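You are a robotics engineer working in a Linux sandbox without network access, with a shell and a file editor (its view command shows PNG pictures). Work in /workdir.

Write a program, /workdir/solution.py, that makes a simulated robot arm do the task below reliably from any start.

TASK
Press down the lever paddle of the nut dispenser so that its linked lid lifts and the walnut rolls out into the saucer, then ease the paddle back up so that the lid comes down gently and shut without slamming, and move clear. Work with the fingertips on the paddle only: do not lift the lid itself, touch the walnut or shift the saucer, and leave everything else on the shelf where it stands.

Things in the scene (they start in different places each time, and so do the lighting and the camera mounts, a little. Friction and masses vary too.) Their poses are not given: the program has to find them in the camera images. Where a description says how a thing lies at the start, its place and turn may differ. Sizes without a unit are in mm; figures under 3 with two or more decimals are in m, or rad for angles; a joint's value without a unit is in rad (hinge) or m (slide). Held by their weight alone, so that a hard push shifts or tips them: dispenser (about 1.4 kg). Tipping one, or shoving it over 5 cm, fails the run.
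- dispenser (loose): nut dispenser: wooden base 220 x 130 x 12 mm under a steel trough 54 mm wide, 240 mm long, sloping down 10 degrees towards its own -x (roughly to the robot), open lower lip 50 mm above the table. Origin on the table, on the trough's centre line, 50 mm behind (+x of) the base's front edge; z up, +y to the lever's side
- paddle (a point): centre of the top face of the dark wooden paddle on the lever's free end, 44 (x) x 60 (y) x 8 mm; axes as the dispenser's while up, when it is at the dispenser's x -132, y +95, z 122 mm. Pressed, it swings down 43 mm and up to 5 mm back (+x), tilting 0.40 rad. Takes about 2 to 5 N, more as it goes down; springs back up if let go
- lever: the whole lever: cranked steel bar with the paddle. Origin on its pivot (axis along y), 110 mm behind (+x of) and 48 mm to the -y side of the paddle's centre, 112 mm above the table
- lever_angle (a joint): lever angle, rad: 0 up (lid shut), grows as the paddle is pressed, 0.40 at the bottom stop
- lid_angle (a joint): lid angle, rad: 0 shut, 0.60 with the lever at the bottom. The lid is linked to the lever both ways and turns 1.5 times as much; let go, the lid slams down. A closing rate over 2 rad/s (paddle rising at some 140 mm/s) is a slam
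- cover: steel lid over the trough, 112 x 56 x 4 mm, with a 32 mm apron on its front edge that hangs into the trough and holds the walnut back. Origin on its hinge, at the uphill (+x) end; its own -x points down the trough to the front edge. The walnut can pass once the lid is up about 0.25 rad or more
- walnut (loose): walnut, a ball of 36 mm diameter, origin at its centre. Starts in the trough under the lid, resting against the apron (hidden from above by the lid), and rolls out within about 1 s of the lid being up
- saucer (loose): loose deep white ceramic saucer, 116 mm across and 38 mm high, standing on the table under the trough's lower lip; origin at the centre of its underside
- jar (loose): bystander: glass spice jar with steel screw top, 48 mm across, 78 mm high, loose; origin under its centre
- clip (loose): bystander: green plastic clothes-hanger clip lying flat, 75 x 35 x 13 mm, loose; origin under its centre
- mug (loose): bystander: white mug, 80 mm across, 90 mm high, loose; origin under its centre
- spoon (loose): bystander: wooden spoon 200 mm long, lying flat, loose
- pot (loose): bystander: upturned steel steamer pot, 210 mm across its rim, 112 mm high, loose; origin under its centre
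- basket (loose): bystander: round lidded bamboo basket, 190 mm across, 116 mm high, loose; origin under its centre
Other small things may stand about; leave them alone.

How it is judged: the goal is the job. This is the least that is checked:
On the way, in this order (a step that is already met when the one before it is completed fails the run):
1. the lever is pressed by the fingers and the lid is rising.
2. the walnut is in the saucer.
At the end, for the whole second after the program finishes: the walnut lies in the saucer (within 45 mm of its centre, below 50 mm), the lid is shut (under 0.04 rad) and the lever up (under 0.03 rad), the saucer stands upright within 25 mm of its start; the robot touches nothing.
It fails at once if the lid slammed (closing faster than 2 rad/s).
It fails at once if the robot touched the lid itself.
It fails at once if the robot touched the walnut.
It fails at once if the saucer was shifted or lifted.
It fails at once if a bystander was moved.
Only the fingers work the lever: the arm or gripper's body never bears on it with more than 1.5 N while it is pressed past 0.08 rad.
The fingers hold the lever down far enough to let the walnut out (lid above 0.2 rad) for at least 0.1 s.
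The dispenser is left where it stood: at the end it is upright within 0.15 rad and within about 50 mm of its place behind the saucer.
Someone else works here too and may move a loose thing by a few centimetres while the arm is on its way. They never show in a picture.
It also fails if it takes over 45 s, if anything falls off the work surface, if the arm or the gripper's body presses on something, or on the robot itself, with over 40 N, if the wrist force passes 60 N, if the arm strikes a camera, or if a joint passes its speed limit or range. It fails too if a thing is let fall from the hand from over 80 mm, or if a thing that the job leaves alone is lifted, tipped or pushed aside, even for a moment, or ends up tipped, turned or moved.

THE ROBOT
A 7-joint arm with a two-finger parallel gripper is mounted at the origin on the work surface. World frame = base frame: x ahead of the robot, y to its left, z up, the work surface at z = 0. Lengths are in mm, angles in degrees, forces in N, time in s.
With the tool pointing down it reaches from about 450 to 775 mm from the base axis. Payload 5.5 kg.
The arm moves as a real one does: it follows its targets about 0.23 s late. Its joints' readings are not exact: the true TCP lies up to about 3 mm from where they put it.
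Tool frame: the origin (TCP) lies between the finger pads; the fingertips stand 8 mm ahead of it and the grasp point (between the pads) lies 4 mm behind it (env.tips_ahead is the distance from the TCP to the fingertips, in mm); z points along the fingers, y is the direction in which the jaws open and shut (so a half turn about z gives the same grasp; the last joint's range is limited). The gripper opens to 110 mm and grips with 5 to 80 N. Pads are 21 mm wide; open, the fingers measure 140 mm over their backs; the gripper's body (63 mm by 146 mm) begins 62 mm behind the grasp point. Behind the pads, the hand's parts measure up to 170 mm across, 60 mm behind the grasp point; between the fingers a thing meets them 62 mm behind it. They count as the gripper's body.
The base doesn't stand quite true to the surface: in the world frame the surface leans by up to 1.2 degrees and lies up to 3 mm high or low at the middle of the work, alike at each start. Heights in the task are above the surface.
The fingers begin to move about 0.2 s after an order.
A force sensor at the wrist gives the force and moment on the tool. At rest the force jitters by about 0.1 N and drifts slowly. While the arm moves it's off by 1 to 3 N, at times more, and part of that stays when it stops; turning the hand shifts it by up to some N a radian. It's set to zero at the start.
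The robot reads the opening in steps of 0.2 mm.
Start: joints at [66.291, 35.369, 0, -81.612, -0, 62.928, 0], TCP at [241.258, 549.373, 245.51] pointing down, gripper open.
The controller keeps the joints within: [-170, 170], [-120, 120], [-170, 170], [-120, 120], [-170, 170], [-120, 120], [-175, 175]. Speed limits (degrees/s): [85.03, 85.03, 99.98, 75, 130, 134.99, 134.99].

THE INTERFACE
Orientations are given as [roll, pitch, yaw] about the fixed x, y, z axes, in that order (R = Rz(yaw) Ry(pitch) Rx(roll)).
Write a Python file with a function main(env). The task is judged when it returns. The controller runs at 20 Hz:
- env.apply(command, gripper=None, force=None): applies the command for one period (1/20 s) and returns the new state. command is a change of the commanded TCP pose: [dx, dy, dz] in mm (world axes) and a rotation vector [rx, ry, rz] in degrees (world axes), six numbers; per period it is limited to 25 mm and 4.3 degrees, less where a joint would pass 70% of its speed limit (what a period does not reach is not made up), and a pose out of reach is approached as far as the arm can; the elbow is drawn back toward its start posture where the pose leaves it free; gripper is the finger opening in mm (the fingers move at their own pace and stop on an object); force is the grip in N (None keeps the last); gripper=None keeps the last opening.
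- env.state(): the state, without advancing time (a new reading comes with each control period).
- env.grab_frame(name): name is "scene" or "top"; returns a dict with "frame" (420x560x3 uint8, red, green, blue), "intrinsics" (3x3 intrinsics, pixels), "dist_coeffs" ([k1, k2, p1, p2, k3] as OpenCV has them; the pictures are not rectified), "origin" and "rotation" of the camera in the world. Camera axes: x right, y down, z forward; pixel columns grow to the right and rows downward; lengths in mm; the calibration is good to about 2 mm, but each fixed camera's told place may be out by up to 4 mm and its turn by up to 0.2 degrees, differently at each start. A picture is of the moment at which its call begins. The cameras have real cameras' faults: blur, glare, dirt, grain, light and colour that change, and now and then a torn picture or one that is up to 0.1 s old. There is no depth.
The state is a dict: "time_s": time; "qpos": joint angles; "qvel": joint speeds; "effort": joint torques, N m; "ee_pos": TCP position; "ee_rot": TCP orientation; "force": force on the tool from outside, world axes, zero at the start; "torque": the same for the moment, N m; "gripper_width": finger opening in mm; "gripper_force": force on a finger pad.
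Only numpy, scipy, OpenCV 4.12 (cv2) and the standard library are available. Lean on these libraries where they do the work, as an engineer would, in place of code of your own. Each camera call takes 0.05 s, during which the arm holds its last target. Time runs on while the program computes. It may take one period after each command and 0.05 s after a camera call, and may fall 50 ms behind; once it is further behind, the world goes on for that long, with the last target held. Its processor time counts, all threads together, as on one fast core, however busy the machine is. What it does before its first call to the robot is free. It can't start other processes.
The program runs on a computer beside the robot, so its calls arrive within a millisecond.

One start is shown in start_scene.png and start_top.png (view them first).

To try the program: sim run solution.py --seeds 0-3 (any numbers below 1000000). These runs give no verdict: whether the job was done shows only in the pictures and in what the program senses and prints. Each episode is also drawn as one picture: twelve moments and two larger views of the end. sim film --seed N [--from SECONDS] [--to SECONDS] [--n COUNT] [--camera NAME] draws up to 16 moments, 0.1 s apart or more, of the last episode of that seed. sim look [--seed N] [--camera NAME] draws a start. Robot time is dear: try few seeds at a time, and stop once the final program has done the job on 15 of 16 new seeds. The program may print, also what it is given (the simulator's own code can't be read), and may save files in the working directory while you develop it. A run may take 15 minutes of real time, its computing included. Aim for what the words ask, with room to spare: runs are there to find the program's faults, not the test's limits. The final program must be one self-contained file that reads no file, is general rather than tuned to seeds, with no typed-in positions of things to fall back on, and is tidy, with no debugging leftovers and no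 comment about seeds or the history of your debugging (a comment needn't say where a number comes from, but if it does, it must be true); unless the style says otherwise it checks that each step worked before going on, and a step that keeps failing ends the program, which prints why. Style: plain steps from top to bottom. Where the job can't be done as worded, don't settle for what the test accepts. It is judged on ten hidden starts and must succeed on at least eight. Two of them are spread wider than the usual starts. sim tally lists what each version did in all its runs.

View /workdir/start_scene.png

View /workdir/start_top.png

```bash
cd /workdir; ls -la; sim --help; sim run --help; sim look --help; sim film --help; python3 -V; nproc
```

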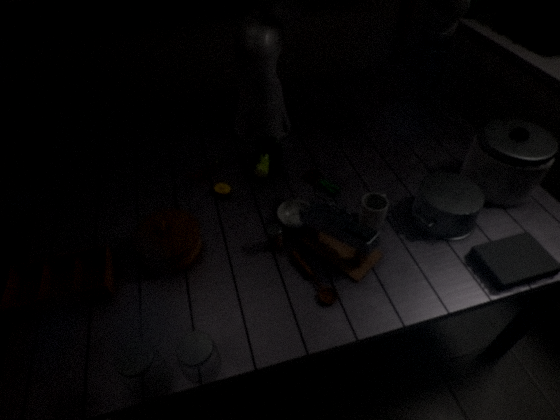

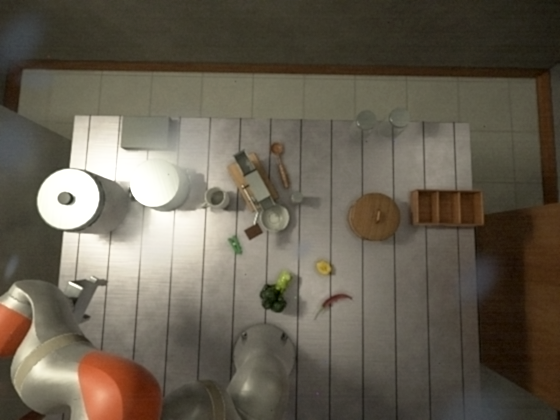

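```text
total 516
drwxr-xr-x  3 agent agent   4096 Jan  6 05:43 .
drwxr-xr-x 23 root  root    4096 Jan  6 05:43 ..
drwxr-xr-x  2 agent agent   4096 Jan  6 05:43 pics
-rw-r--r--  1 agent agent 251325 Jan  1  1970 start_scene.png
-rw-r--r--  1 agent agent 258329 Jan  1  1970 start_top.png
usage: sim [-h] {run,look,film,tally} ...

positional arguments:
  {run,look,film,tally}

options:
  -h, --help            show this help message and exit
usage: sim run [-h] [--seeds SEEDS] [--film] program

positional arguments:
  program

options:
  -h, --help     show this help message and exit
  --seeds SEEDS
  --film
usage: sim look [-h] [--seed SEED] [--camera CAMERA]

options:
  -h, --help       show this help message and exit
  --seed SEED
  --camera CAMERA
usage: sim film [-h] [--seed SEED] [--from START] [--to STOP] [--n N]
                [--camera CAMERA]

options:
  -h, --help       show this help message and exit
  --seed SEED
  --from START
  --to STOP
  --n N
  --camera CAMERA
Python 3.13.15
4
```

```bash
cd /workdir; for s in 0 1 2 3; do sim look --seed $s; done; sim look --seed 0 --camera top; ls -la pics; python3 -c "
import cv2
im=cv2.imread('start_top.png');print(im.shape)
cv2.imwrite('pics/z.png',cv2.resize(im[130:270,190:330],None,fx=7,fy=7,interpolation=cv2.INTER_CUBIC))"; python3 -c "import matplotlib"
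```

View /workdir/pics/z.png

```text
picture: /workdir/pics/look_1.png
picture: /workdir/pics/look_2.png
picture: /workdir/pics/look_3.png
picture: /workdir/pics/look_4.png
picture: /workdir/pics/look_5.png
total 1612
drwxr-xr-x 2 agent agent   4096 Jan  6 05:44 .
drwxr-xr-x 3 agent agent   4096 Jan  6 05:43 ..
-rw-r--r-- 1 agent agent 358985 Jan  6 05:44 look_1.png
-rw-r--r-- 1 agent agent 347174 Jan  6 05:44 look_2.png
-rw-r--r-- 1 agent agent 351434 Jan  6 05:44 look_3.png
-rw-r--r-- 1 agent agent 353887 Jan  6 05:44 look_4.png
-rw-r--r-- 1 agent agent 222664 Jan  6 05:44 look_5.png
(420, 560, 3)
Traceback (most recent call last):
  File "<string>", line 1, in <module>
    import matplotlib
ModuleNotFoundError: No module named 'matplotlib'
```

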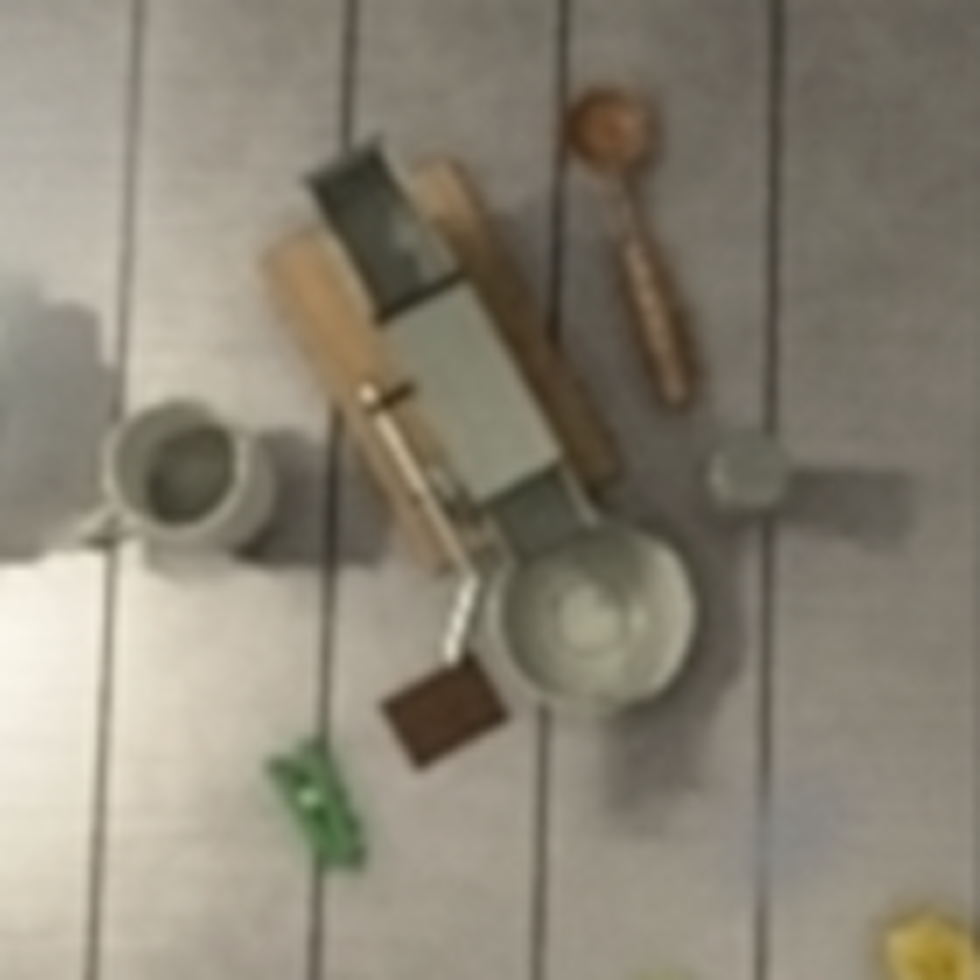

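View /workdir/pics/look_1.png

View /workdir/pics/look_2.png

View /workdir/pics/look_3.png

View /workdir/pics/look_4.png

View /workdir/pics/look_5.png

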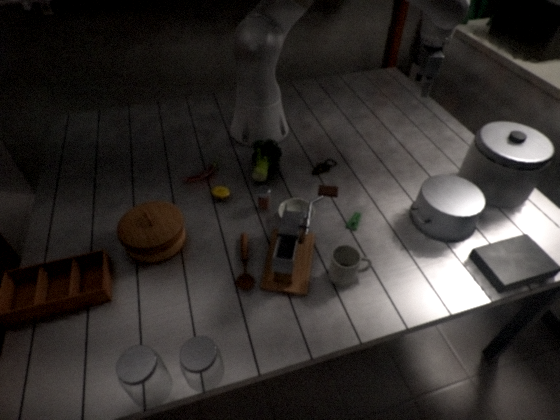

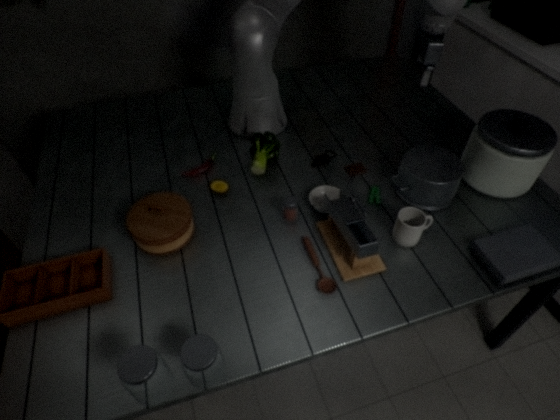

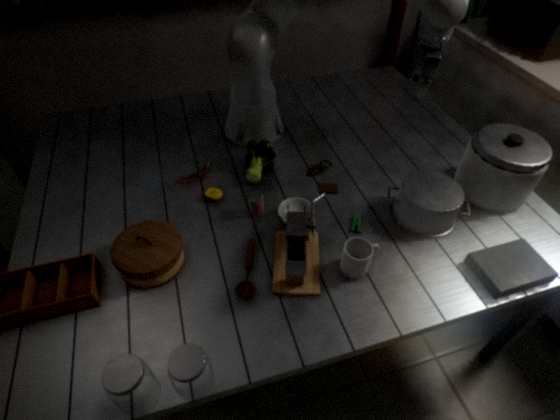

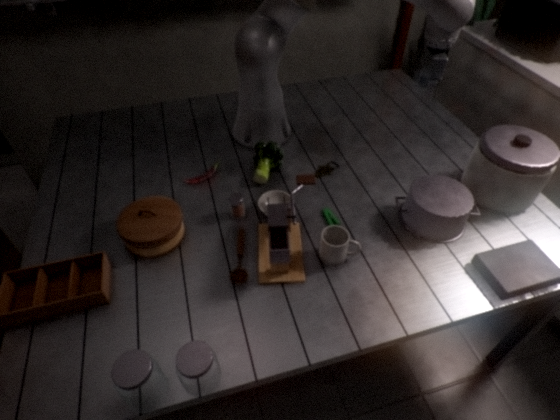

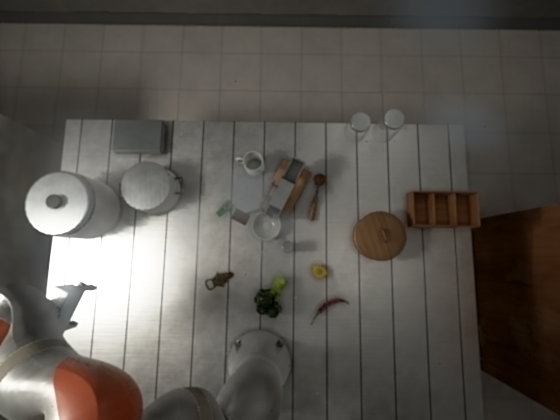

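```bash
cd /workdir; mkdir -p data; cat > cap.py <<'E'
import numpy as np, pickle, os, time
def main(env):
    out={'top':[], 'scene':[]}
    for i in range(5):
        for c in out: out[c].append(env.grab_frame(c))
    print(env.state(), env.tips_ahead)
    for c in out: print({k:np.round(v,3).tolist() for k,v in out[c][0].items() if k!='frame'})
    pickle.dump(out,open('data/cap_%d.pkl'%time.time_ns(),'wb'))
E
sim run cap.py --seeds 0-5; ls data
```

```text
seed 0: ran (1.8 s)
  peaks (forces smoothed over 0.04 s; joint_speed as a share of its limit): {'wrist_N': 0.05, 'joint_speed': 0.0}
  printed:
    {'time_s': 0.5, 'qpos': array([ 6.62915212e+01,  3.53705160e+01, -1.35590367e-04, -8.16127934e+01,
            9.04710339e-04,  6.29261765e+01,  1.77950620e-04]), 'qvel': array([-0.09014092, -0.0729952 , -0.13252536,  0.03381129,  0.09874719,
            0.14971462, -0.01631302]), 'effort': array([-2.72418814e-01, -6.05004511e+01, -6.71205547e-01,  2.44699759e+01,
           -6.49609828e-01,  3.74635328e-02,  2.02275800e-02]), 'ee_pos': array([241.2526913 , 549.37443453, 245.48680269]), 'ee_rot': array([ 1.79999272e+02,  9.05141567e-02, -1.13709179e+02]), 'force': array([-0.00505097, -0.01431471,  0.02641436]), 'torque': array([-0.00597598, -0.00447469,  0.00134103]), 'gripper_force': 0.0, 'gripper_width': 110.432} 8.0
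    {'intrinsics': [[305.982, 0.0, 280.678], [0.0, 305.795, 213.793], [0.0, 0.0, 1.0]], 'dist_coeffs': [0.0, 0.0, 0.0, 0.0, 0.0], 'origin': [409.211, -97.003, 1242.484], 'rotation': [-172.342, 0.882, -89.286]}
    {'intrinsics': [[376.075, 0.0, 280.375], [0.0, 375.9, 209.85], [0.0, 0.0, 1.0]], 'dist_coeffs': [-0.028, 0.018, 0.0, 0.0, 0.0], 'origin': [1306.354, -331.659, 891.35], 'rotation': [-135.384, -1.186, 72.753]}
seed 1: ran (1.8 s)
  peaks (forces smoothed over 0.04 s; joint_speed as a share of its limit): {'wrist_N': 0.05, 'joint_speed': 0.0}
  printed:
    {'time_s': 0.5, 'qpos': array([ 6.62929484e+01,  3.53693877e+01,  4.10246272e-04, -8.16136003e+01,
           -1.29957500e-03,  6.29271393e+01, -4.62976164e-04]), 'qvel': array([ 0.08616183, -0.05512445,  0.03922832, -0.07631967, -0.11682202,
           -0.03752444,  0.10995299]), 'effort': array([-2.80128653e-01, -6.05242571e+01, -6.77378637e-01,  2.44625743e+01,
           -6.42823917e-01,  7.95627503e-02,  1.68285498e-03]), 'ee_pos': array([241.23926   , 549.3707094 , 245.49358413]), 'ee_rot': array([-1.79999079e+02,  8.98726151e-02, -1.13705663e+02]), 'force': array([ 0.07244519, -0.01682248,  0.11898294]), 'torque': array([-0.00097314, -0.00170877,  0.0017471 ]), 'gripper_force': 0.0, 'gripper_width': 110.432} 8.0
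    {'intrinsics': [[305.982, 0.0, 280.678], [0.0, 305.795, 213.793], [0.0, 0.0, 1.0]], 'dist_coeffs': [0.0, 0.0, 0.0, 0.0, 0.0], 'origin': [411.075, -76.827, 1226.275], 'rotation': [-172.127, -0.678, -89.192]}
    {'intrinsics': [[376.075, 0.0, 280.375], [0.0, 375.9, 209.85], [0.0, 0.0, 1.0]], 'dist_coeffs': [-0.028, 0.018, 0.0, 0.0, 0.0], 'origin': [1289.635, -311.534, 893.985], 'rotation': [-137.432, -0.104, 72.329]}
seed 2: ran (1.8 s)
  peaks (forces smoothed over 0.04 s; joint_speed as a share of its limit): {'wrist_N': 0.05, 'joint_speed': 0.0}
  printed:
    {'time_s': 0.5, 'qpos': array([ 6.62912405e+01,  3.53684195e+01, -3.79876995e-04, -8.16148153e+01,
           -3.65088035e-04,  6.29263911e+01,  7.78376859e-04]), 'qvel': array([-0.01940075,  0.06928605, -0.01244078, -0.09371655,  0.09639642,
           -0.23139067, -0.07536056]), 'effort': array([-2.64083401e-01, -6.05089054e+01, -6.87977549e-01,  2.44640042e+01,
           -6.60694403e-01,  6.49864189e-02,  6.49209469e-03]), 'ee_pos': array([241.25731477, 549.35824021, 245.49616169]), 'ee_rot': array([-1.79999456e+02,  9.03741983e-02, -1.13709681e+02]), 'force': array([-0.06095319,  0.01269773, -0.02516976]), 'torque': array([ 3.15120509e-03, -4.96916845e-05, -3.63018073e-03]), 'gripper_force': 0.0, 'gripper_width': 110.432} 8.0
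    {'intrinsics': [[305.982, 0.0, 280.678], [0.0, 305.795, 213.793], [0.0, 0.0, 1.0]], 'dist_coeffs': [0.0, 0.0, 0.0, 0.0, 0.0], 'origin': [407.143, -104.511, 1224.849], 'rotation': [-172.525, 2.622, -89.844]}
    {'intrinsics': [[376.075, 0.0, 280.375], [0.0, 375.9, 209.85], [0.0, 0.0, 1.0]], 'dist_coeffs': [-0.028, 0.018, 0.0, 0.0, 0.0], 'origin': [1279.522, -306.98, 888.191], 'rotation': [-135.924, -1.578, 72.754]}
seed 3: ran (1.8 s)
  peaks (forces smoothed over 0.04 s; joint_speed as a share of its limit): {'wrist_N': 0.05, 'joint_speed': 0.0}
  printed:
    {'time_s': 0.5, 'qpos': array([ 6.62934515e+01,  3.53681166e+01,  1.00483139e-03, -8.16124220e+01,
            1.52936929e-04,  6.29285126e+01,  2.71193258e-04]), 'qvel': array([ 0.01450389, -0.00555445, -0.02852038, -0.30306001, -0.12200444,
           -0.18738102,  0.08480446]), 'effort': array([-2.78252977e-01, -6.05054566e+01, -6.85064809e-01,  2.44617867e+01,
           -6.78485460e-01,  7.70842922e-02, -1.80301309e-02]), 'ee_pos': array([241.2256082 , 549.3825305 , 245.51422483]), 'ee_rot': array([ 1.79999282e+02,  9.09487831e-02, -1.13706071e+02]), 'force': array([-0.01353737, -0.00768046, -0.05740528]), 'torque': array([-0.00147122, -0.00304478, -0.00338092]), 'gripper_force': 0.0, 'gripper_width': 110.432} 8.0
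    {'intrinsics': [[305.982, 0.0, 280.678], [0.0, 305.795, 213.793], [0.0, 0.0, 1.0]], 'dist_coeffs': [0.0, 0.0, 0.0, 0.0, 0.0], 'origin': [436.217, -108.669, 1258.176], 'rotation': [-174.677, 1.229, -89.149]}
    {'intrinsics': [[376.075, 0.0, 280.375], [0.0, 375.9, 209.85], [0.0, 0.0, 1.0]], 'dist_coeffs': [-0.028, 0.018, 0.0, 0.0, 0.0], 'origin': [1295.877, -307.651, 888.749], 'rotation': [-135.562, -0.724, 73.791]}
seed 4: ran (1.8 s)
  peaks (forces smoothed over 0.04 s; joint_speed as a share of its limit): {'wrist_N': 0.05, 'joint_speed': 0.0}
  printed:
    {'time_s': 0.5, 'qpos': array([ 6.62929269e+01,  3.53692359e+01,  8.88786967e-04, -8.16107711e+01,
           -4.58708531e-04,  6.29267245e+01, -7.16542261e-04]), 'qvel': array([-0.03470306, -0.05703214,  0.01244563,  0.10330648, -0.11391151,
           -0.063108  ,  0.09812474]), 'effort': array([-2.58204672e-01, -6.05263037e+01, -6.72400026e-01,  2.44566728e+01,
           -6.51159036e-01,  3.13811849e-02, -3.80871887e-04]), 'ee_pos': array([241.24191804, 549.39669711, 245.51280069]), 'ee_rot': array([ 1.79999895e+02,  9.32685199e-02, -1.13705424e+02]), 'force': array([0.01288178, 0.03187671, 0.12976103]), 'torque': array([-0.00640144,  0.0054225 , -0.00520858]), 'gripper_force': 0.0, 'gripper_width': 110.432} 8.0
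    {'intrinsics': [[305.982, 0.0, 280.678], [0.0, 305.795, 213.793], [0.0, 0.0, 1.0]], 'dist_coeffs': [0.0, 0.0, 0.0, 0.0, 0.0], 'origin': [427.308, -106.093, 1250.513], 'rotation': [-172.42, 1.092, -91.48]}
    {'intrinsics': [[376.075, 0.0, 280.375], [0.0, 375.9, 209.85], [0.0, 0.0, 1.0]], 'dist_coeffs': [-0.028, 0.018, 0.0, 0.0, 0.0], 'origin': [1319.605, -316.279, 881.234], 'rotation': [-133.206, -1.638, 74.88]}
seed 5: ran (1.8 s)
  peaks (forces smoothed over 0.04 s; joint_speed as a share of its limit): {'wrist_N': 0.05, 'joint_speed': 0.0}
  printed:
    {'time_s': 0.5, 'qpos': array([ 6.62886051e+01,  3.53690549e+01, -2.52953725e-03, -8.16115926e+01,
           -9.84235363e-04,  6.29300142e+01,  1.02403635e-04]), 'qvel': array([ 0.08390597, -0.02578498, -0.010498  ,  0.08358281, -0.0794986 ,
            0.1265708 ,  0.10229748]), 'effort': array([-2.76787382e-01, -6.05246488e+01, -6.80060158e-01,  2.44628308e+01,
           -6.67296248e-01,  2.75756977e-02, -1.06528735e-02]), 'ee_pos': array([241.3069137 , 549.34411503, 245.50955449]), 'ee_rot': array([-1.79997659e+02,  8.93383216e-02, -1.13713110e+02]), 'force': array([0.01241139, 0.05876067, 0.0255877 ]), 'torque': array([-0.00648129, -0.00296978, -0.00161358]), 'gripper_force': 0.0, 'gripper_width': 110.432} 8.0
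    {'intrinsics': [[305.982, 0.0, 280.678], [0.0, 305.795, 213.793], [0.0, 0.0, 1.0]], 'dist_coeffs': [0.0, 0.0, 0.0, 0.0, 0.0], 'origin': [413.816, -97.614, 1257.717], 'rotation': [-172.933, 0.561, -90.318]}
    {'intrinsics': [[376.075, 0.0, 280.375], [0.0, 375.9, 209.85], [0.0, 0.0, 1.0]], 'dist_coeffs': [-0.028, 0.018, 0.0, 0.0, 0.0], 'origin': [1317.577, -311.697, 889.092], 'rotation': [-135.024, -0.791, 73.801]}
6 run
cap_1799214298914777990.pkl
cap_1799214299097252253.pkl
cap_1799214299180511929.pkl
cap_1799214299403741059.pkl
cap_1799214305897054690.pkl
cap_1799214306395961333.pkl
```

```bash
cd /workdir; cat > lib.py <<'E'
import numpy as np, cv2, pickle, glob
from scipy.spatial.transform import Rotation as Ro
def load(): return [pickle.load(open(f,'rb')) for f in sorted(glob.glob('data/cap_*.pkl'))]
def proj(c,P):
    R=Ro.from_euler('xyz',c['rotation'],degrees=True).as_matrix()
    q=(np.asarray(P,float).reshape(-1,3)-c['origin'])@R
    return cv2.projectPoints(q,np.zeros(3),np.zeros(3),np.array(c['intrinsics']),np.array(c['dist_coeffs'],float))[0].reshape(np.shape(P)[:-1]+(2,))
def avg(l): return np.mean([f['frame'] for f in l],0).astype(np.float32)
E
python3 -c "
from lib import *
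D=load()
for cam in ['top','scene']:
  T=[]
  for d in D:
    im=avg(d[cam]); u,v=proj(d[cam][0],np.array([[600,0,60.]]))[0].astype(int)
    cr=im[v-70:v+70,u-70:u+70]; cr=(cr/np.percentile(cr,99.5)).clip(0,1)**0.7*255
    T.append(cv2.resize(cr[...,::-1],None,fx=4.5,fy=4.5,interpolation=cv2.INTER_CUBIC).clip(0,255))
    print(cam,[np.abs(f['frame']-im).mean().round(1) for f in d[cam]])
  cv2.imwrite(f'pics/z_{cam}.png',np.vstack([np.hstack(T[:3]),np.hstack(T[3:])]))
"
```

View /workdir/pics/z_top.png

View /workdir/pics/z_scene.png

```text
top [np.float32(0.5), np.float32(0.5), np.float32(0.5), np.float32(0.5), np.float32(0.5)]
top [np.float32(2.0), np.float32(1.9), np.float32(1.9), np.float32(1.8), np.float32(2.1)]
top [np.float32(0.3), np.float32(0.3), np.float32(0.3), np.float32(0.3), np.float32(0.3)]
top [np.float32(0.3), np.float32(0.3), np.float32(0.3), np.float32(0.3), np.float32(0.3)]
top [np.float32(3.0), np.float32(2.8), np.float32(2.7), np.float32(2.8), np.float32(3.0)]
top [np.float32(0.3), np.float32(0.3), np.float32(0.3), np.float32(0.3), np.float32(0.3)]
scene [np.float32(2.4), np.float32(2.3), np.float32(2.3), np.float32(2.3), np.float32(2.4)]
scene [np.float32(2.3), np.float32(2.3), np.float32(2.3), np.float32(2.3), np.float32(2.3)]
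scene [np.float32(5.1), np.float32(4.9), np.float32(4.6), np.float32(4.8), np.float32(5.0)]
scene [np.float32(2.5), np.float32(2.4), np.float32(2.4), np.float32(2.4), np.float32(2.5)]
scene [np.float32(2.8), np.float32(2.7), np.float32(2.6), np.float32(2.7), np.float32(2.7)]
scene [np.float32(2.2), np.float32(2.2), np.float32(2.2), np.float32(2.2), np.float32(2.2)]
[ WARN:0@0.425] global loadsave.cpp:1063 imwrite_ Unsupported depth image for selected encoder is fallbacked to CV_8U.
```

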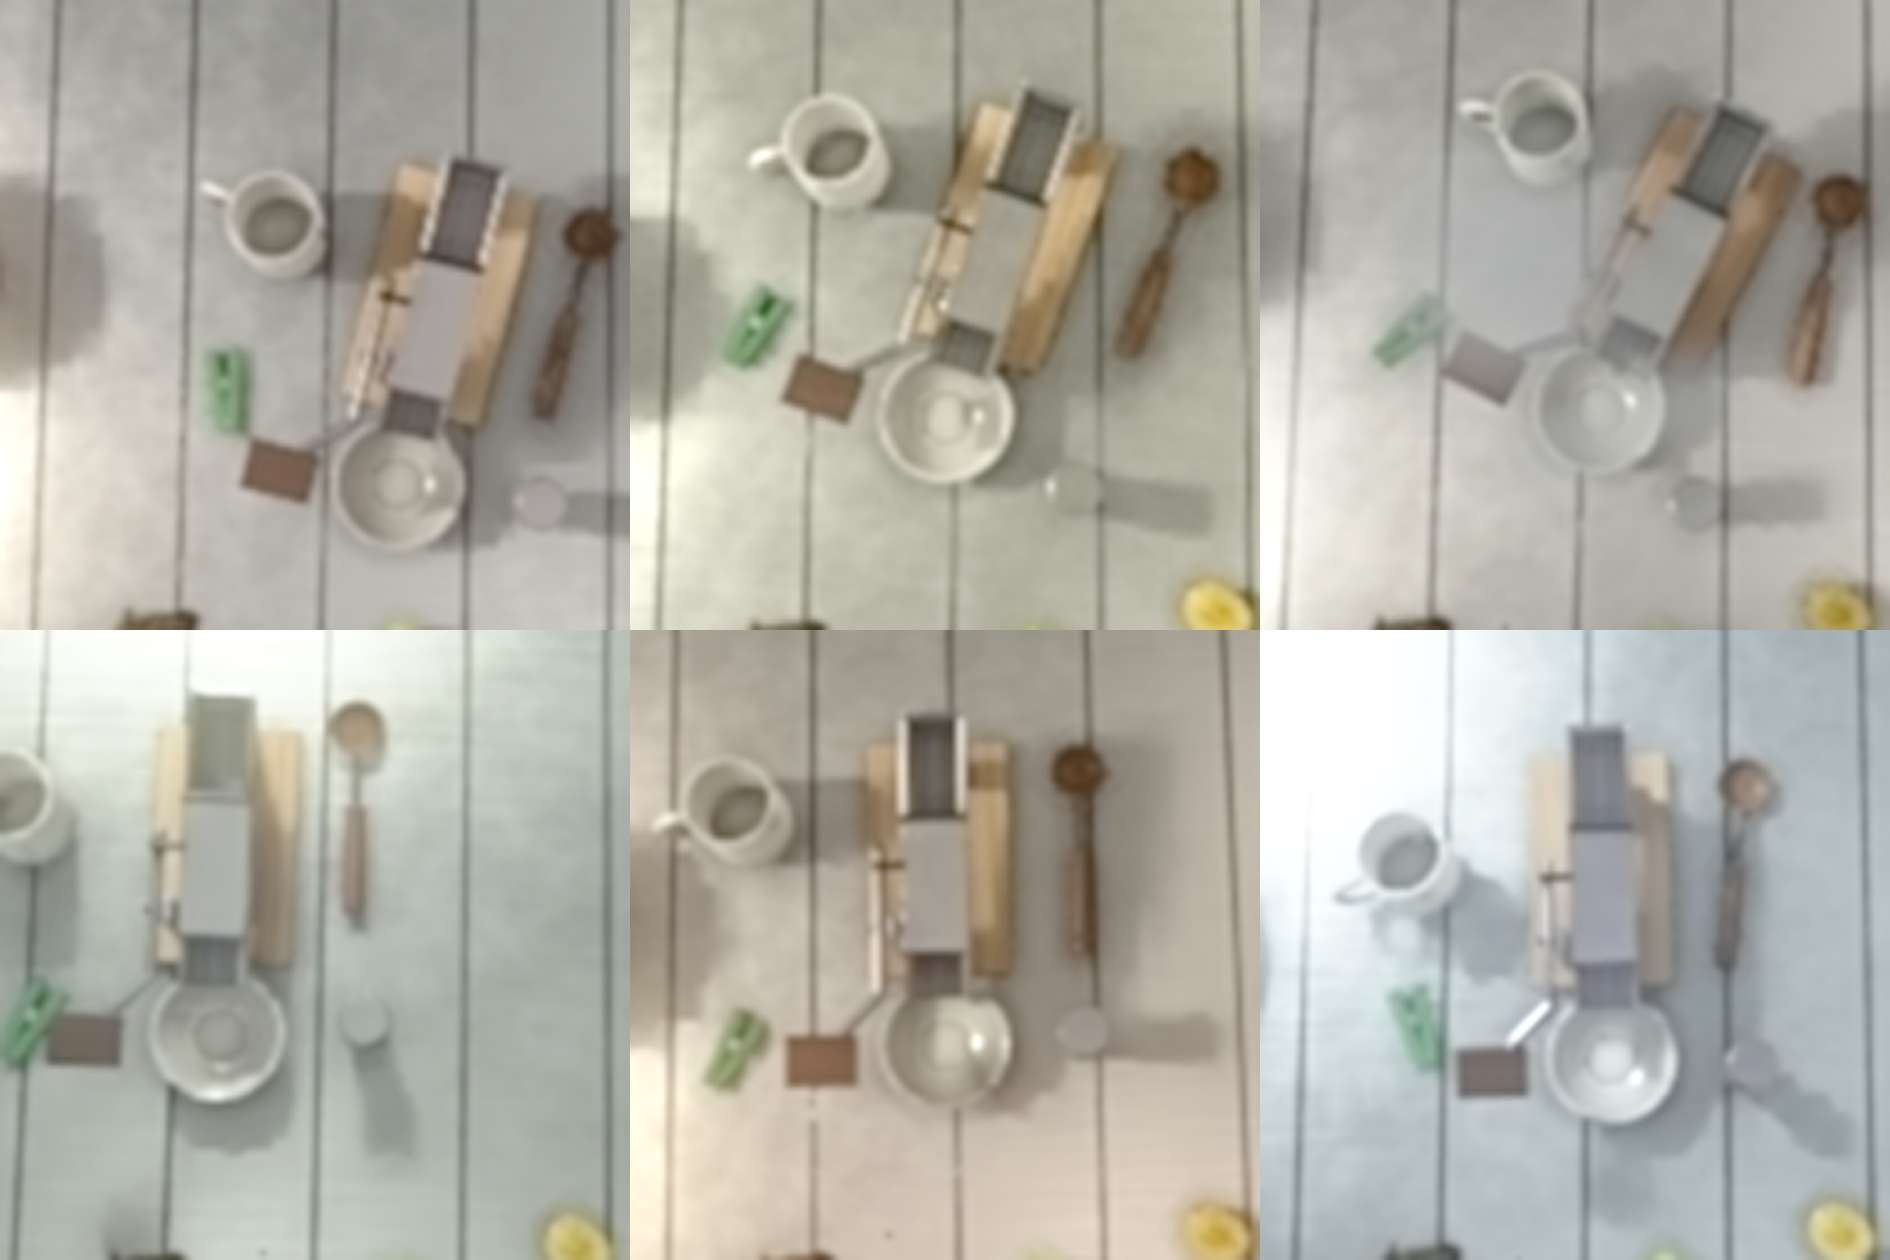

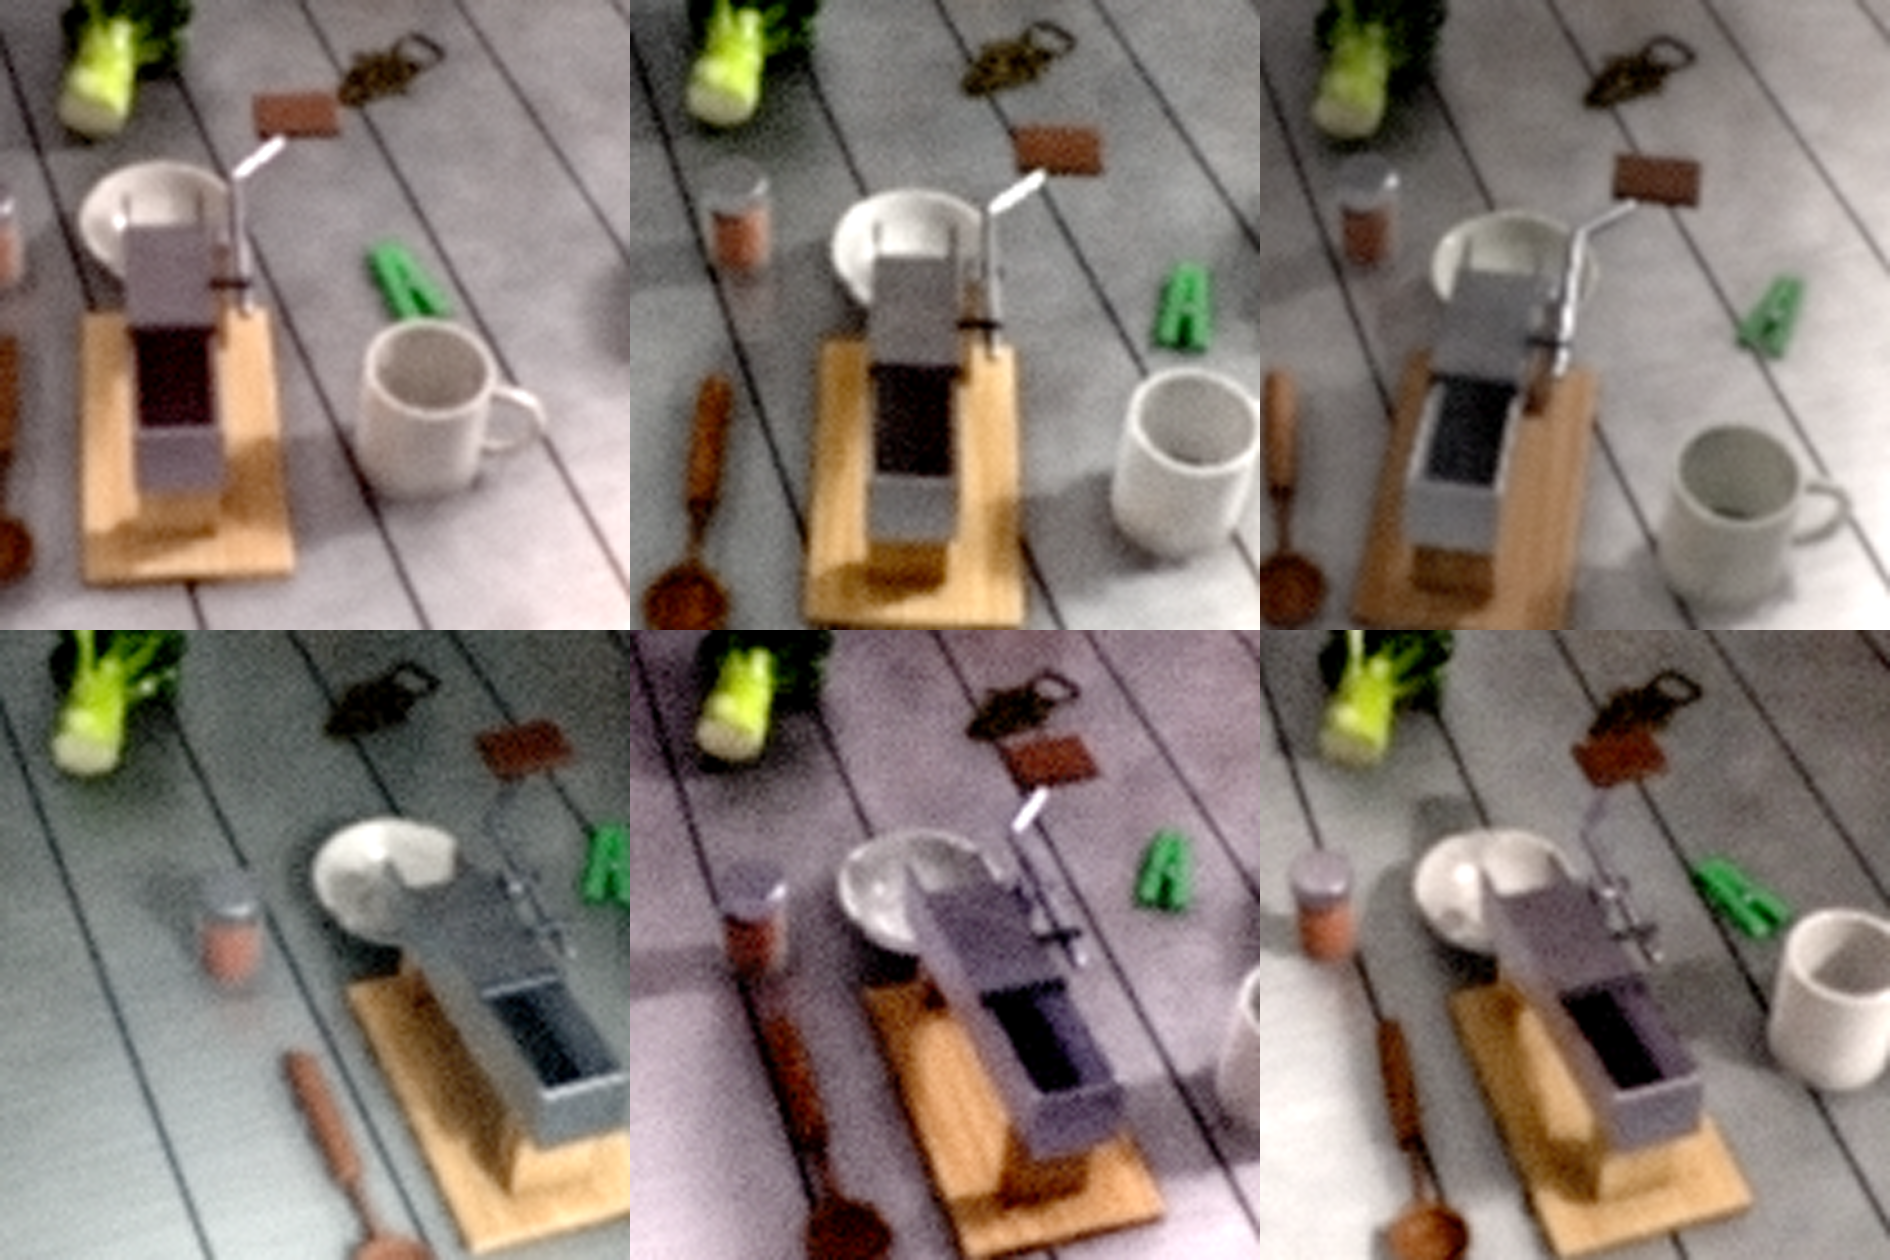

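```bash
cd /workdir; python3 -c "
from lib import *
D=load()
rows=[]
for cam in ['top','scene']:
 for ch in (1,2):
  T=[]
  for d in D:
    im=avg(d[cam]); u,v=proj(d[cam][0],np.array([[600,0,60.]]))[0].astype(int)
    L=np.log(cv2.GaussianBlur(im,(0,0),0.7)+6); f=L[...,0]-L[...,ch]
    cr=f[v-70:v+70,u-70:u+70]; cr=cr-np.median(cr); print(cam,ch,np.percentile(cr,[5,95,99,99.9]).round(2), np.median(im[v-70:v+70,u-70:u+70]))
    T.append(cv2.resize((80+cr*400).clip(0,255).astype('u1'),None,fx=2.3,fy=2.3,interpolation=cv2.INTER_CUBIC))
  rows.append(np.hstack(T))
cv2.imwrite(f'pics/z.png',np.vstack(rows))
"
```

View /workdir/pics/z.png

```text
top 1 [-0.02  0.13  0.22  0.34] 106.2
top 1 [-0.01  0.16  0.25  0.4 ] 100.4
top 1 [-0.03  0.12  0.23  0.35] 103.2
top 1 [-0.01  0.1   0.17  0.19] 149.4
top 1 [-0.03  0.11  0.22  0.33] 108.8
top 1 [-0.02  0.1   0.15  0.22] 165.2
top 2 [-0.03  0.27  0.45  0.67] 106.2
top 2 [-0.02  0.39  0.62  1.09] 100.4
top 2 [-0.06  0.26  0.52  1.02] 103.2
top 2 [-0.02  0.21  0.36  0.89] 149.4
top 2 [-0.04  0.3   0.53  0.94] 108.8
top 2 [-0.02  0.17  0.33  0.87] 165.2
scene 1 [-0.05  0.33  0.53  0.91] 44.6
scene 1 [-0.07  0.39  0.76  0.95] 29.0
scene 1 [-0.06  0.37  0.6   0.87] 44.2
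scene 1 [-0.09  0.37  0.5   0.75] 23.6
scene 1 [-0.13  0.41  0.65  0.76] 22.2
scene 1 [-0.08  0.37  0.71  0.96] 28.0
scene 2 [-0.06  0.72  1.08  1.3 ] 44.6
scene 2 [-0.05  0.95  1.38  1.54] 29.0
scene 2 [-0.06  0.79  1.19  1.33] 44.2
scene 2 [-0.08  0.77  1.09  1.62] 23.6
scene 2 [-0.09  0.86  1.22  1.4 ] 22.2
scene 2 [-0.07  0.97  1.34  1.54] 28.0
```

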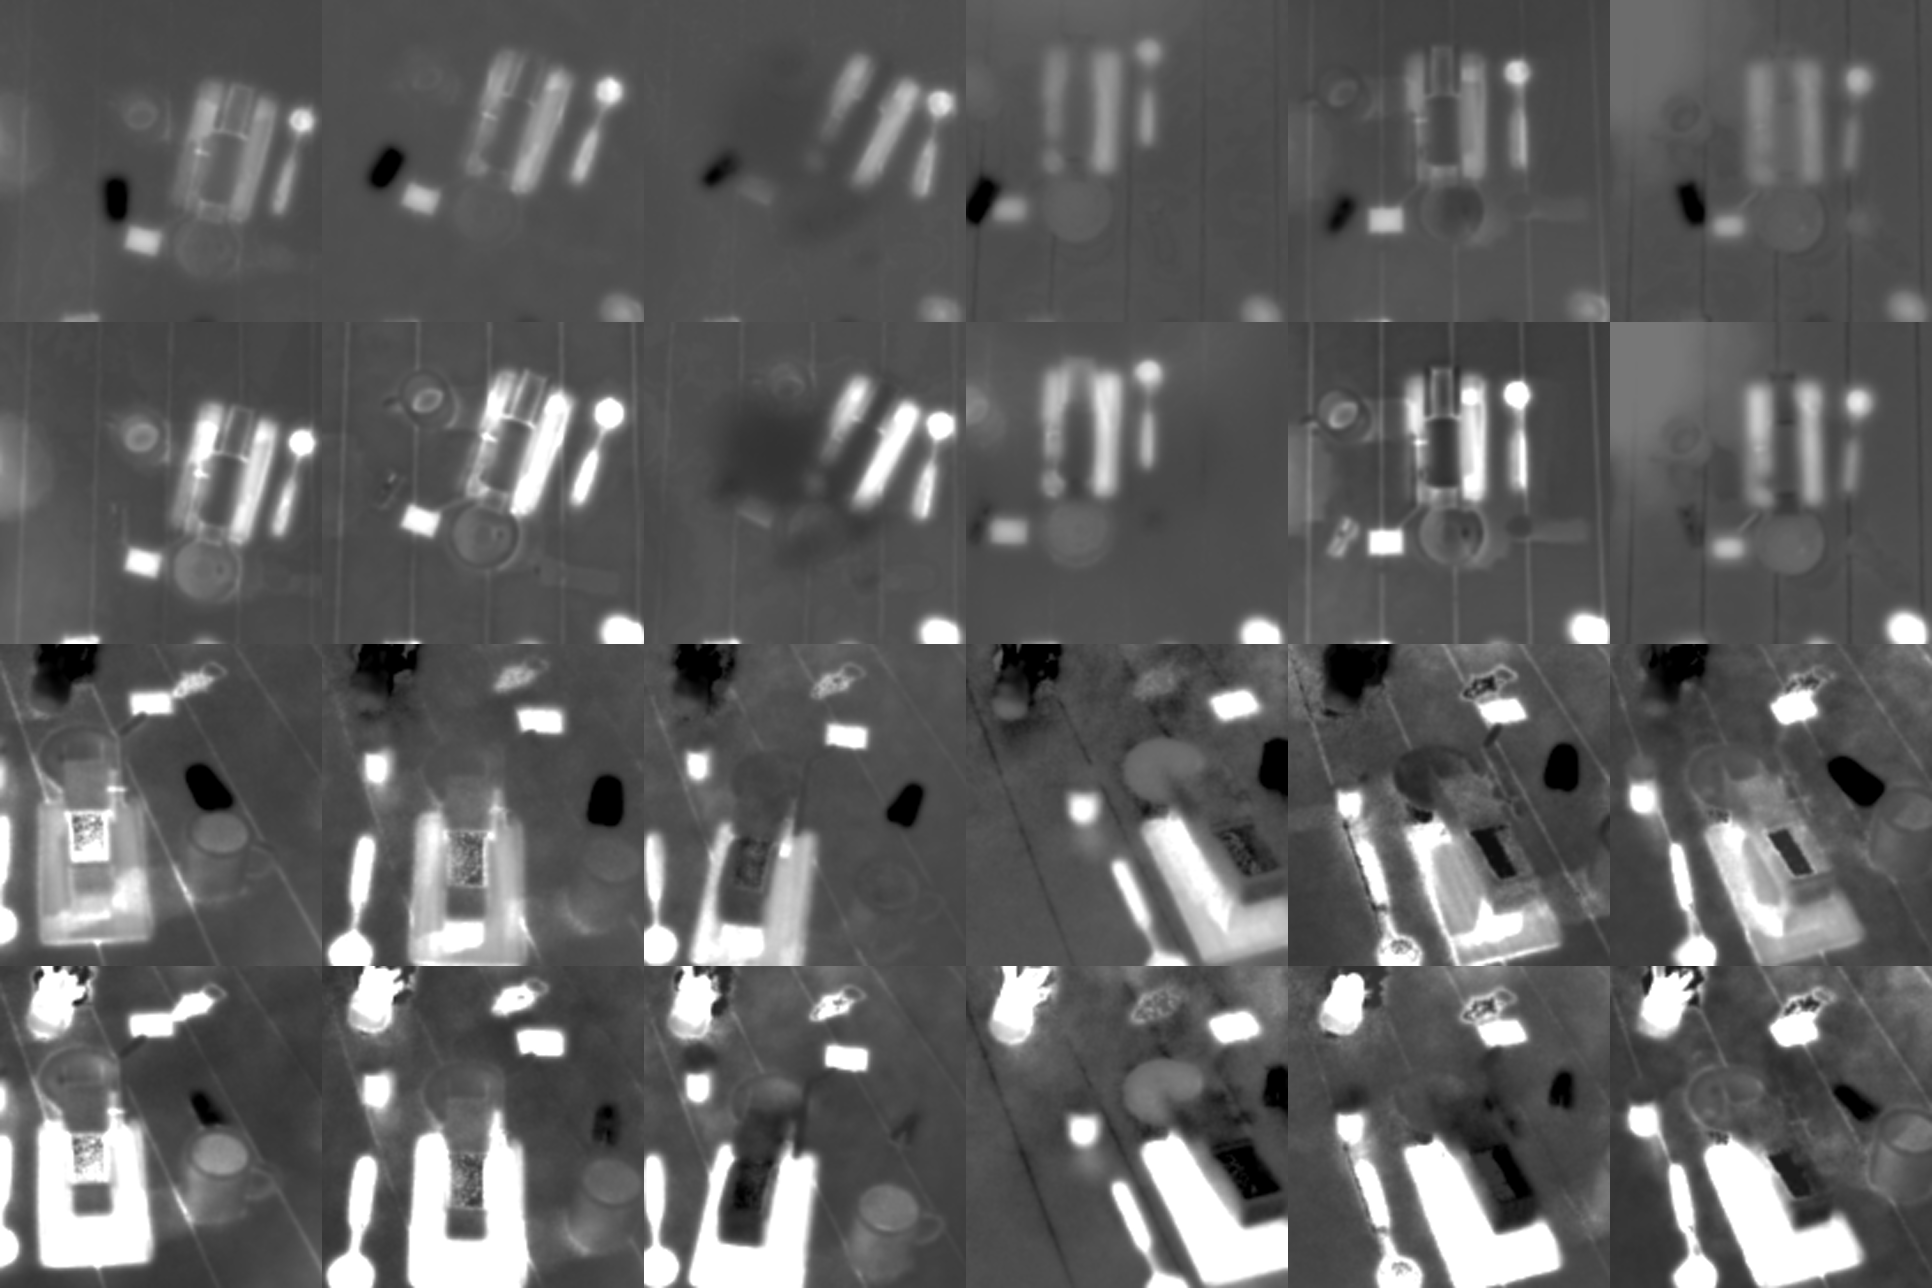

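```bash
cd /workdir; cat > vis.py <<'E'
import cv2
import numpy as np
from scipy.spatial.transform import Rotation

PADDLE_TOP = 122.0


def turn(yaw):
    """The 2 x 2 rotation by yaw degrees."""
    c, s = np.cos(np.radians(yaw)), np.sin(np.radians(yaw))
    return np.array([[c, -s], [s, c]])


class View:
    """Several pictures of one camera, merged into maps of how red or orange each pixel is."""

    def __init__(self, shots):
        shot = shots[0]
        frames = np.sort([s["frame"] for s in shots], axis=0)
        image = frames[1:-1].mean(axis=0, dtype=np.float32)  # the trimmed mean drops a torn picture
        k = np.array(shot["intrinsics"], float)
        image = cv2.undistort(image, k, np.array(shot["dist_coeffs"], float))
        log = np.log(cv2.GaussianBlur(image, (0, 0), 0.7) + 6.0)
        self.maps = {"red": log[..., 0] - log[..., 1], "orange": log[..., 0] - log[..., 2]}
        for name, m in self.maps.items():  # green and blue things count as plain background
            self.maps[name] = np.maximum(m, np.median(m[100:320:4, 170:390:4]) - 0.1)
        to_camera = Rotation.from_euler("xyz", shot["rotation"], degrees=True).as_matrix().T
        self.projection = k @ np.c_[to_camera, -to_camera @ np.array(shot["origin"], float)]

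    def plan(self, colour, centre, z, yaw, half, step):
        """A map resampled on the level plane z: 2 * half + 1 cells of step mm about centre, turned by yaw."""
        axes = turn(yaw) * step
        cell_to_world = np.zeros((4, 3))
        cell_to_world[:2, :2] = axes
        cell_to_world[:, 2] = [*(centre - axes @ half), z, 1.0]
        return cv2.warpPerspective(self.maps[colour], self.projection @ cell_to_world,
                                   tuple(int(n) for n in 2 * half + 1),
                                   flags=cv2.INTER_LINEAR | cv2.WARP_INVERSE_MAP,
                                   borderMode=cv2.BORDER_REPLICATE)

PARTS = {
  "paddle": dict(colour="red", offset=(0,0), z=118., size=(44,60), margin=14, hidden=0, floor=0.02),
  "base": dict(colour="orange", offset=(192,-95), z=9., size=(220,130), margin=18, hidden=36, floor=0.04),
}

def match(view, part, centre, yaw, reach, step):
    p = PARTS[part]
    size = np.array(p["size"])/2
    half = np.round((size + p["margin"]) / step).astype(int)
    x, y = np.meshgrid(*(np.abs(np.arange(-n, n + 1)) * step for n in half))
    shape = np.clip(0.5 + np.minimum(size[0] - x, size[1] - y) / 8.0, 0, 1)
    weight = (y >= p["hidden"]).astype(np.float32)
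    weight /= weight.sum()
    shape -= (shape * weight).sum()
    shape /= np.sqrt((shape**2 * weight).sum())
    plan = view.plan(p["colour"], centre + turn(yaw) @ p["offset"], p["z"], yaw, half + round(reach / step), step)
    def slide(a, k): return cv2.matchTemplate(a, k.astype(np.float32), cv2.TM_CCORR)
    var = slide(plan**2, weight) - slide(plan, weight)**2
    return slide(plan, shape * weight) / np.sqrt(np.maximum(var,0) + p["floor"]**2)

def fit(views, terms, centre, yaws, reach, step, all=False):
    res=[]
    for yaw in yaws:
        maps = [match(views[c], p, centre, yaw, reach, step) for c, p in terms]
        s = np.mean(maps, axis=0)
        _, peak, _, cell = cv2.minMaxLoc(s)
        xy = centre + turn(yaw) @ (np.array(cell) - round(reach / step)) * step
        res.append((peak, xy, yaw, [round(float(m[cell[::-1]]),2) for m in maps]))
    return res if all else max(res, key=lambda r: r[0])
E
cat > t1.py <<'E'
from lib import *; from vis import *; import time
cv2.setNumThreads(1)
ALL=[(c,p) for c in('top','scene') for p in PARTS]
for d in load():
    t=time.time()
    V={c:View(d[c]) for c in d}; t1=time.time()
    R=fit(V,ALL,np.array([550.,0]),range(-72,73,6),400,5,True); r=max(R,key=lambda r:r[0]); t2=time.time()
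    alt=max([q for q in R if np.linalg.norm(q[1]-r[1])>50],key=lambda r:r[0])
    f=fit(V,ALL,r[1],r[2]+np.arange(-5,5.1,1),16,2); t3=time.time()
    print('coarse',round(r[0],2),r[1].round(),r[2],'alt',round(alt[0],2),alt[1].round(),'fine',f[1].round(),f[2],f[3],'r',np.linalg.norm(f[1]).round(),np.round([t1-t,t2-t1,t3-t2],2))
    for term in ALL:
        g=fit(V,[term],f[1],[f[2]],16,1); print('    ',term,round(g[0],2),(g[1]-f[1]).round(1))
E
python3 t1.py
```

```text
coarse 0.85 [463.  24.] -12 alt 0.42 [ 541. -204.] fine [465.  25.] -12.0 [0.89, 0.74, 0.89, 0.86] r 466.0 [0.1  0.26 0.11]
     ('top', 'paddle') 0.9 [-1.4 -1.7]
     ('top', 'base') 0.75 [-3.6 -2.3]
     ('scene', 'paddle') 0.89 [-1.   0.2]
     ('scene', 'base') 0.86 [1.2 0.8]
coarse 0.81 [530. 101.] -18 alt 0.4 [585.  20.] fine [528. 100.] -18.0 [0.82, 0.68, 0.88, 0.84] r 537.0 [0.07 0.16 0.09]
     ('top', 'paddle') 0.91 [ 5.7 -1.9]
     ('top', 'base') 0.66 [ 0.6 -1.3]
     ('scene', 'paddle') 0.94 [-5.1  0.6]
     ('scene', 'base') 0.84 [ 1.9 -0.6]
coarse 0.74 [542.  69.] -24 alt 0.39 [ 473. -247.] fine [544.  73.] -25.0 [0.61, 0.6, 0.93, 0.76] r 549.0 [0.06 0.17 0.09]
     ('top', 'paddle') 0.61 [-0.9  0.4]
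     ('top', 'base') 0.62 [11.8 -5.5]
     ('scene', 'paddle') 0.94 [-0.9  0.4]
     ('scene', 'base') 0.8 [ 6.8 -4.3]
coarse 0.73 [515. 180.] 0 alt 0.37 [ 468. -238.] fine [515. 180.] 1.0 [0.75, 0.73, 0.93, 0.49] r 546.0 [0.07 0.17 0.09]
     ('top', 'paddle') 0.77 [-3.  -1.1]
     ('top', 'base') 0.75 [-6.1  2.9]
     ('scene', 'paddle') 0.94 [1. 2.]
     ('scene', 'base') 0.52 [ 7.1 -5.9]
Traceback (most recent call last):
  File "/workdir/t1.py", line 8, in <module>
    alt=max([q for q in R if np.linalg.norm(q[1]-r[1])>50],key=lambda r:r[0])
ValueError: max() iterable argument is empty
```

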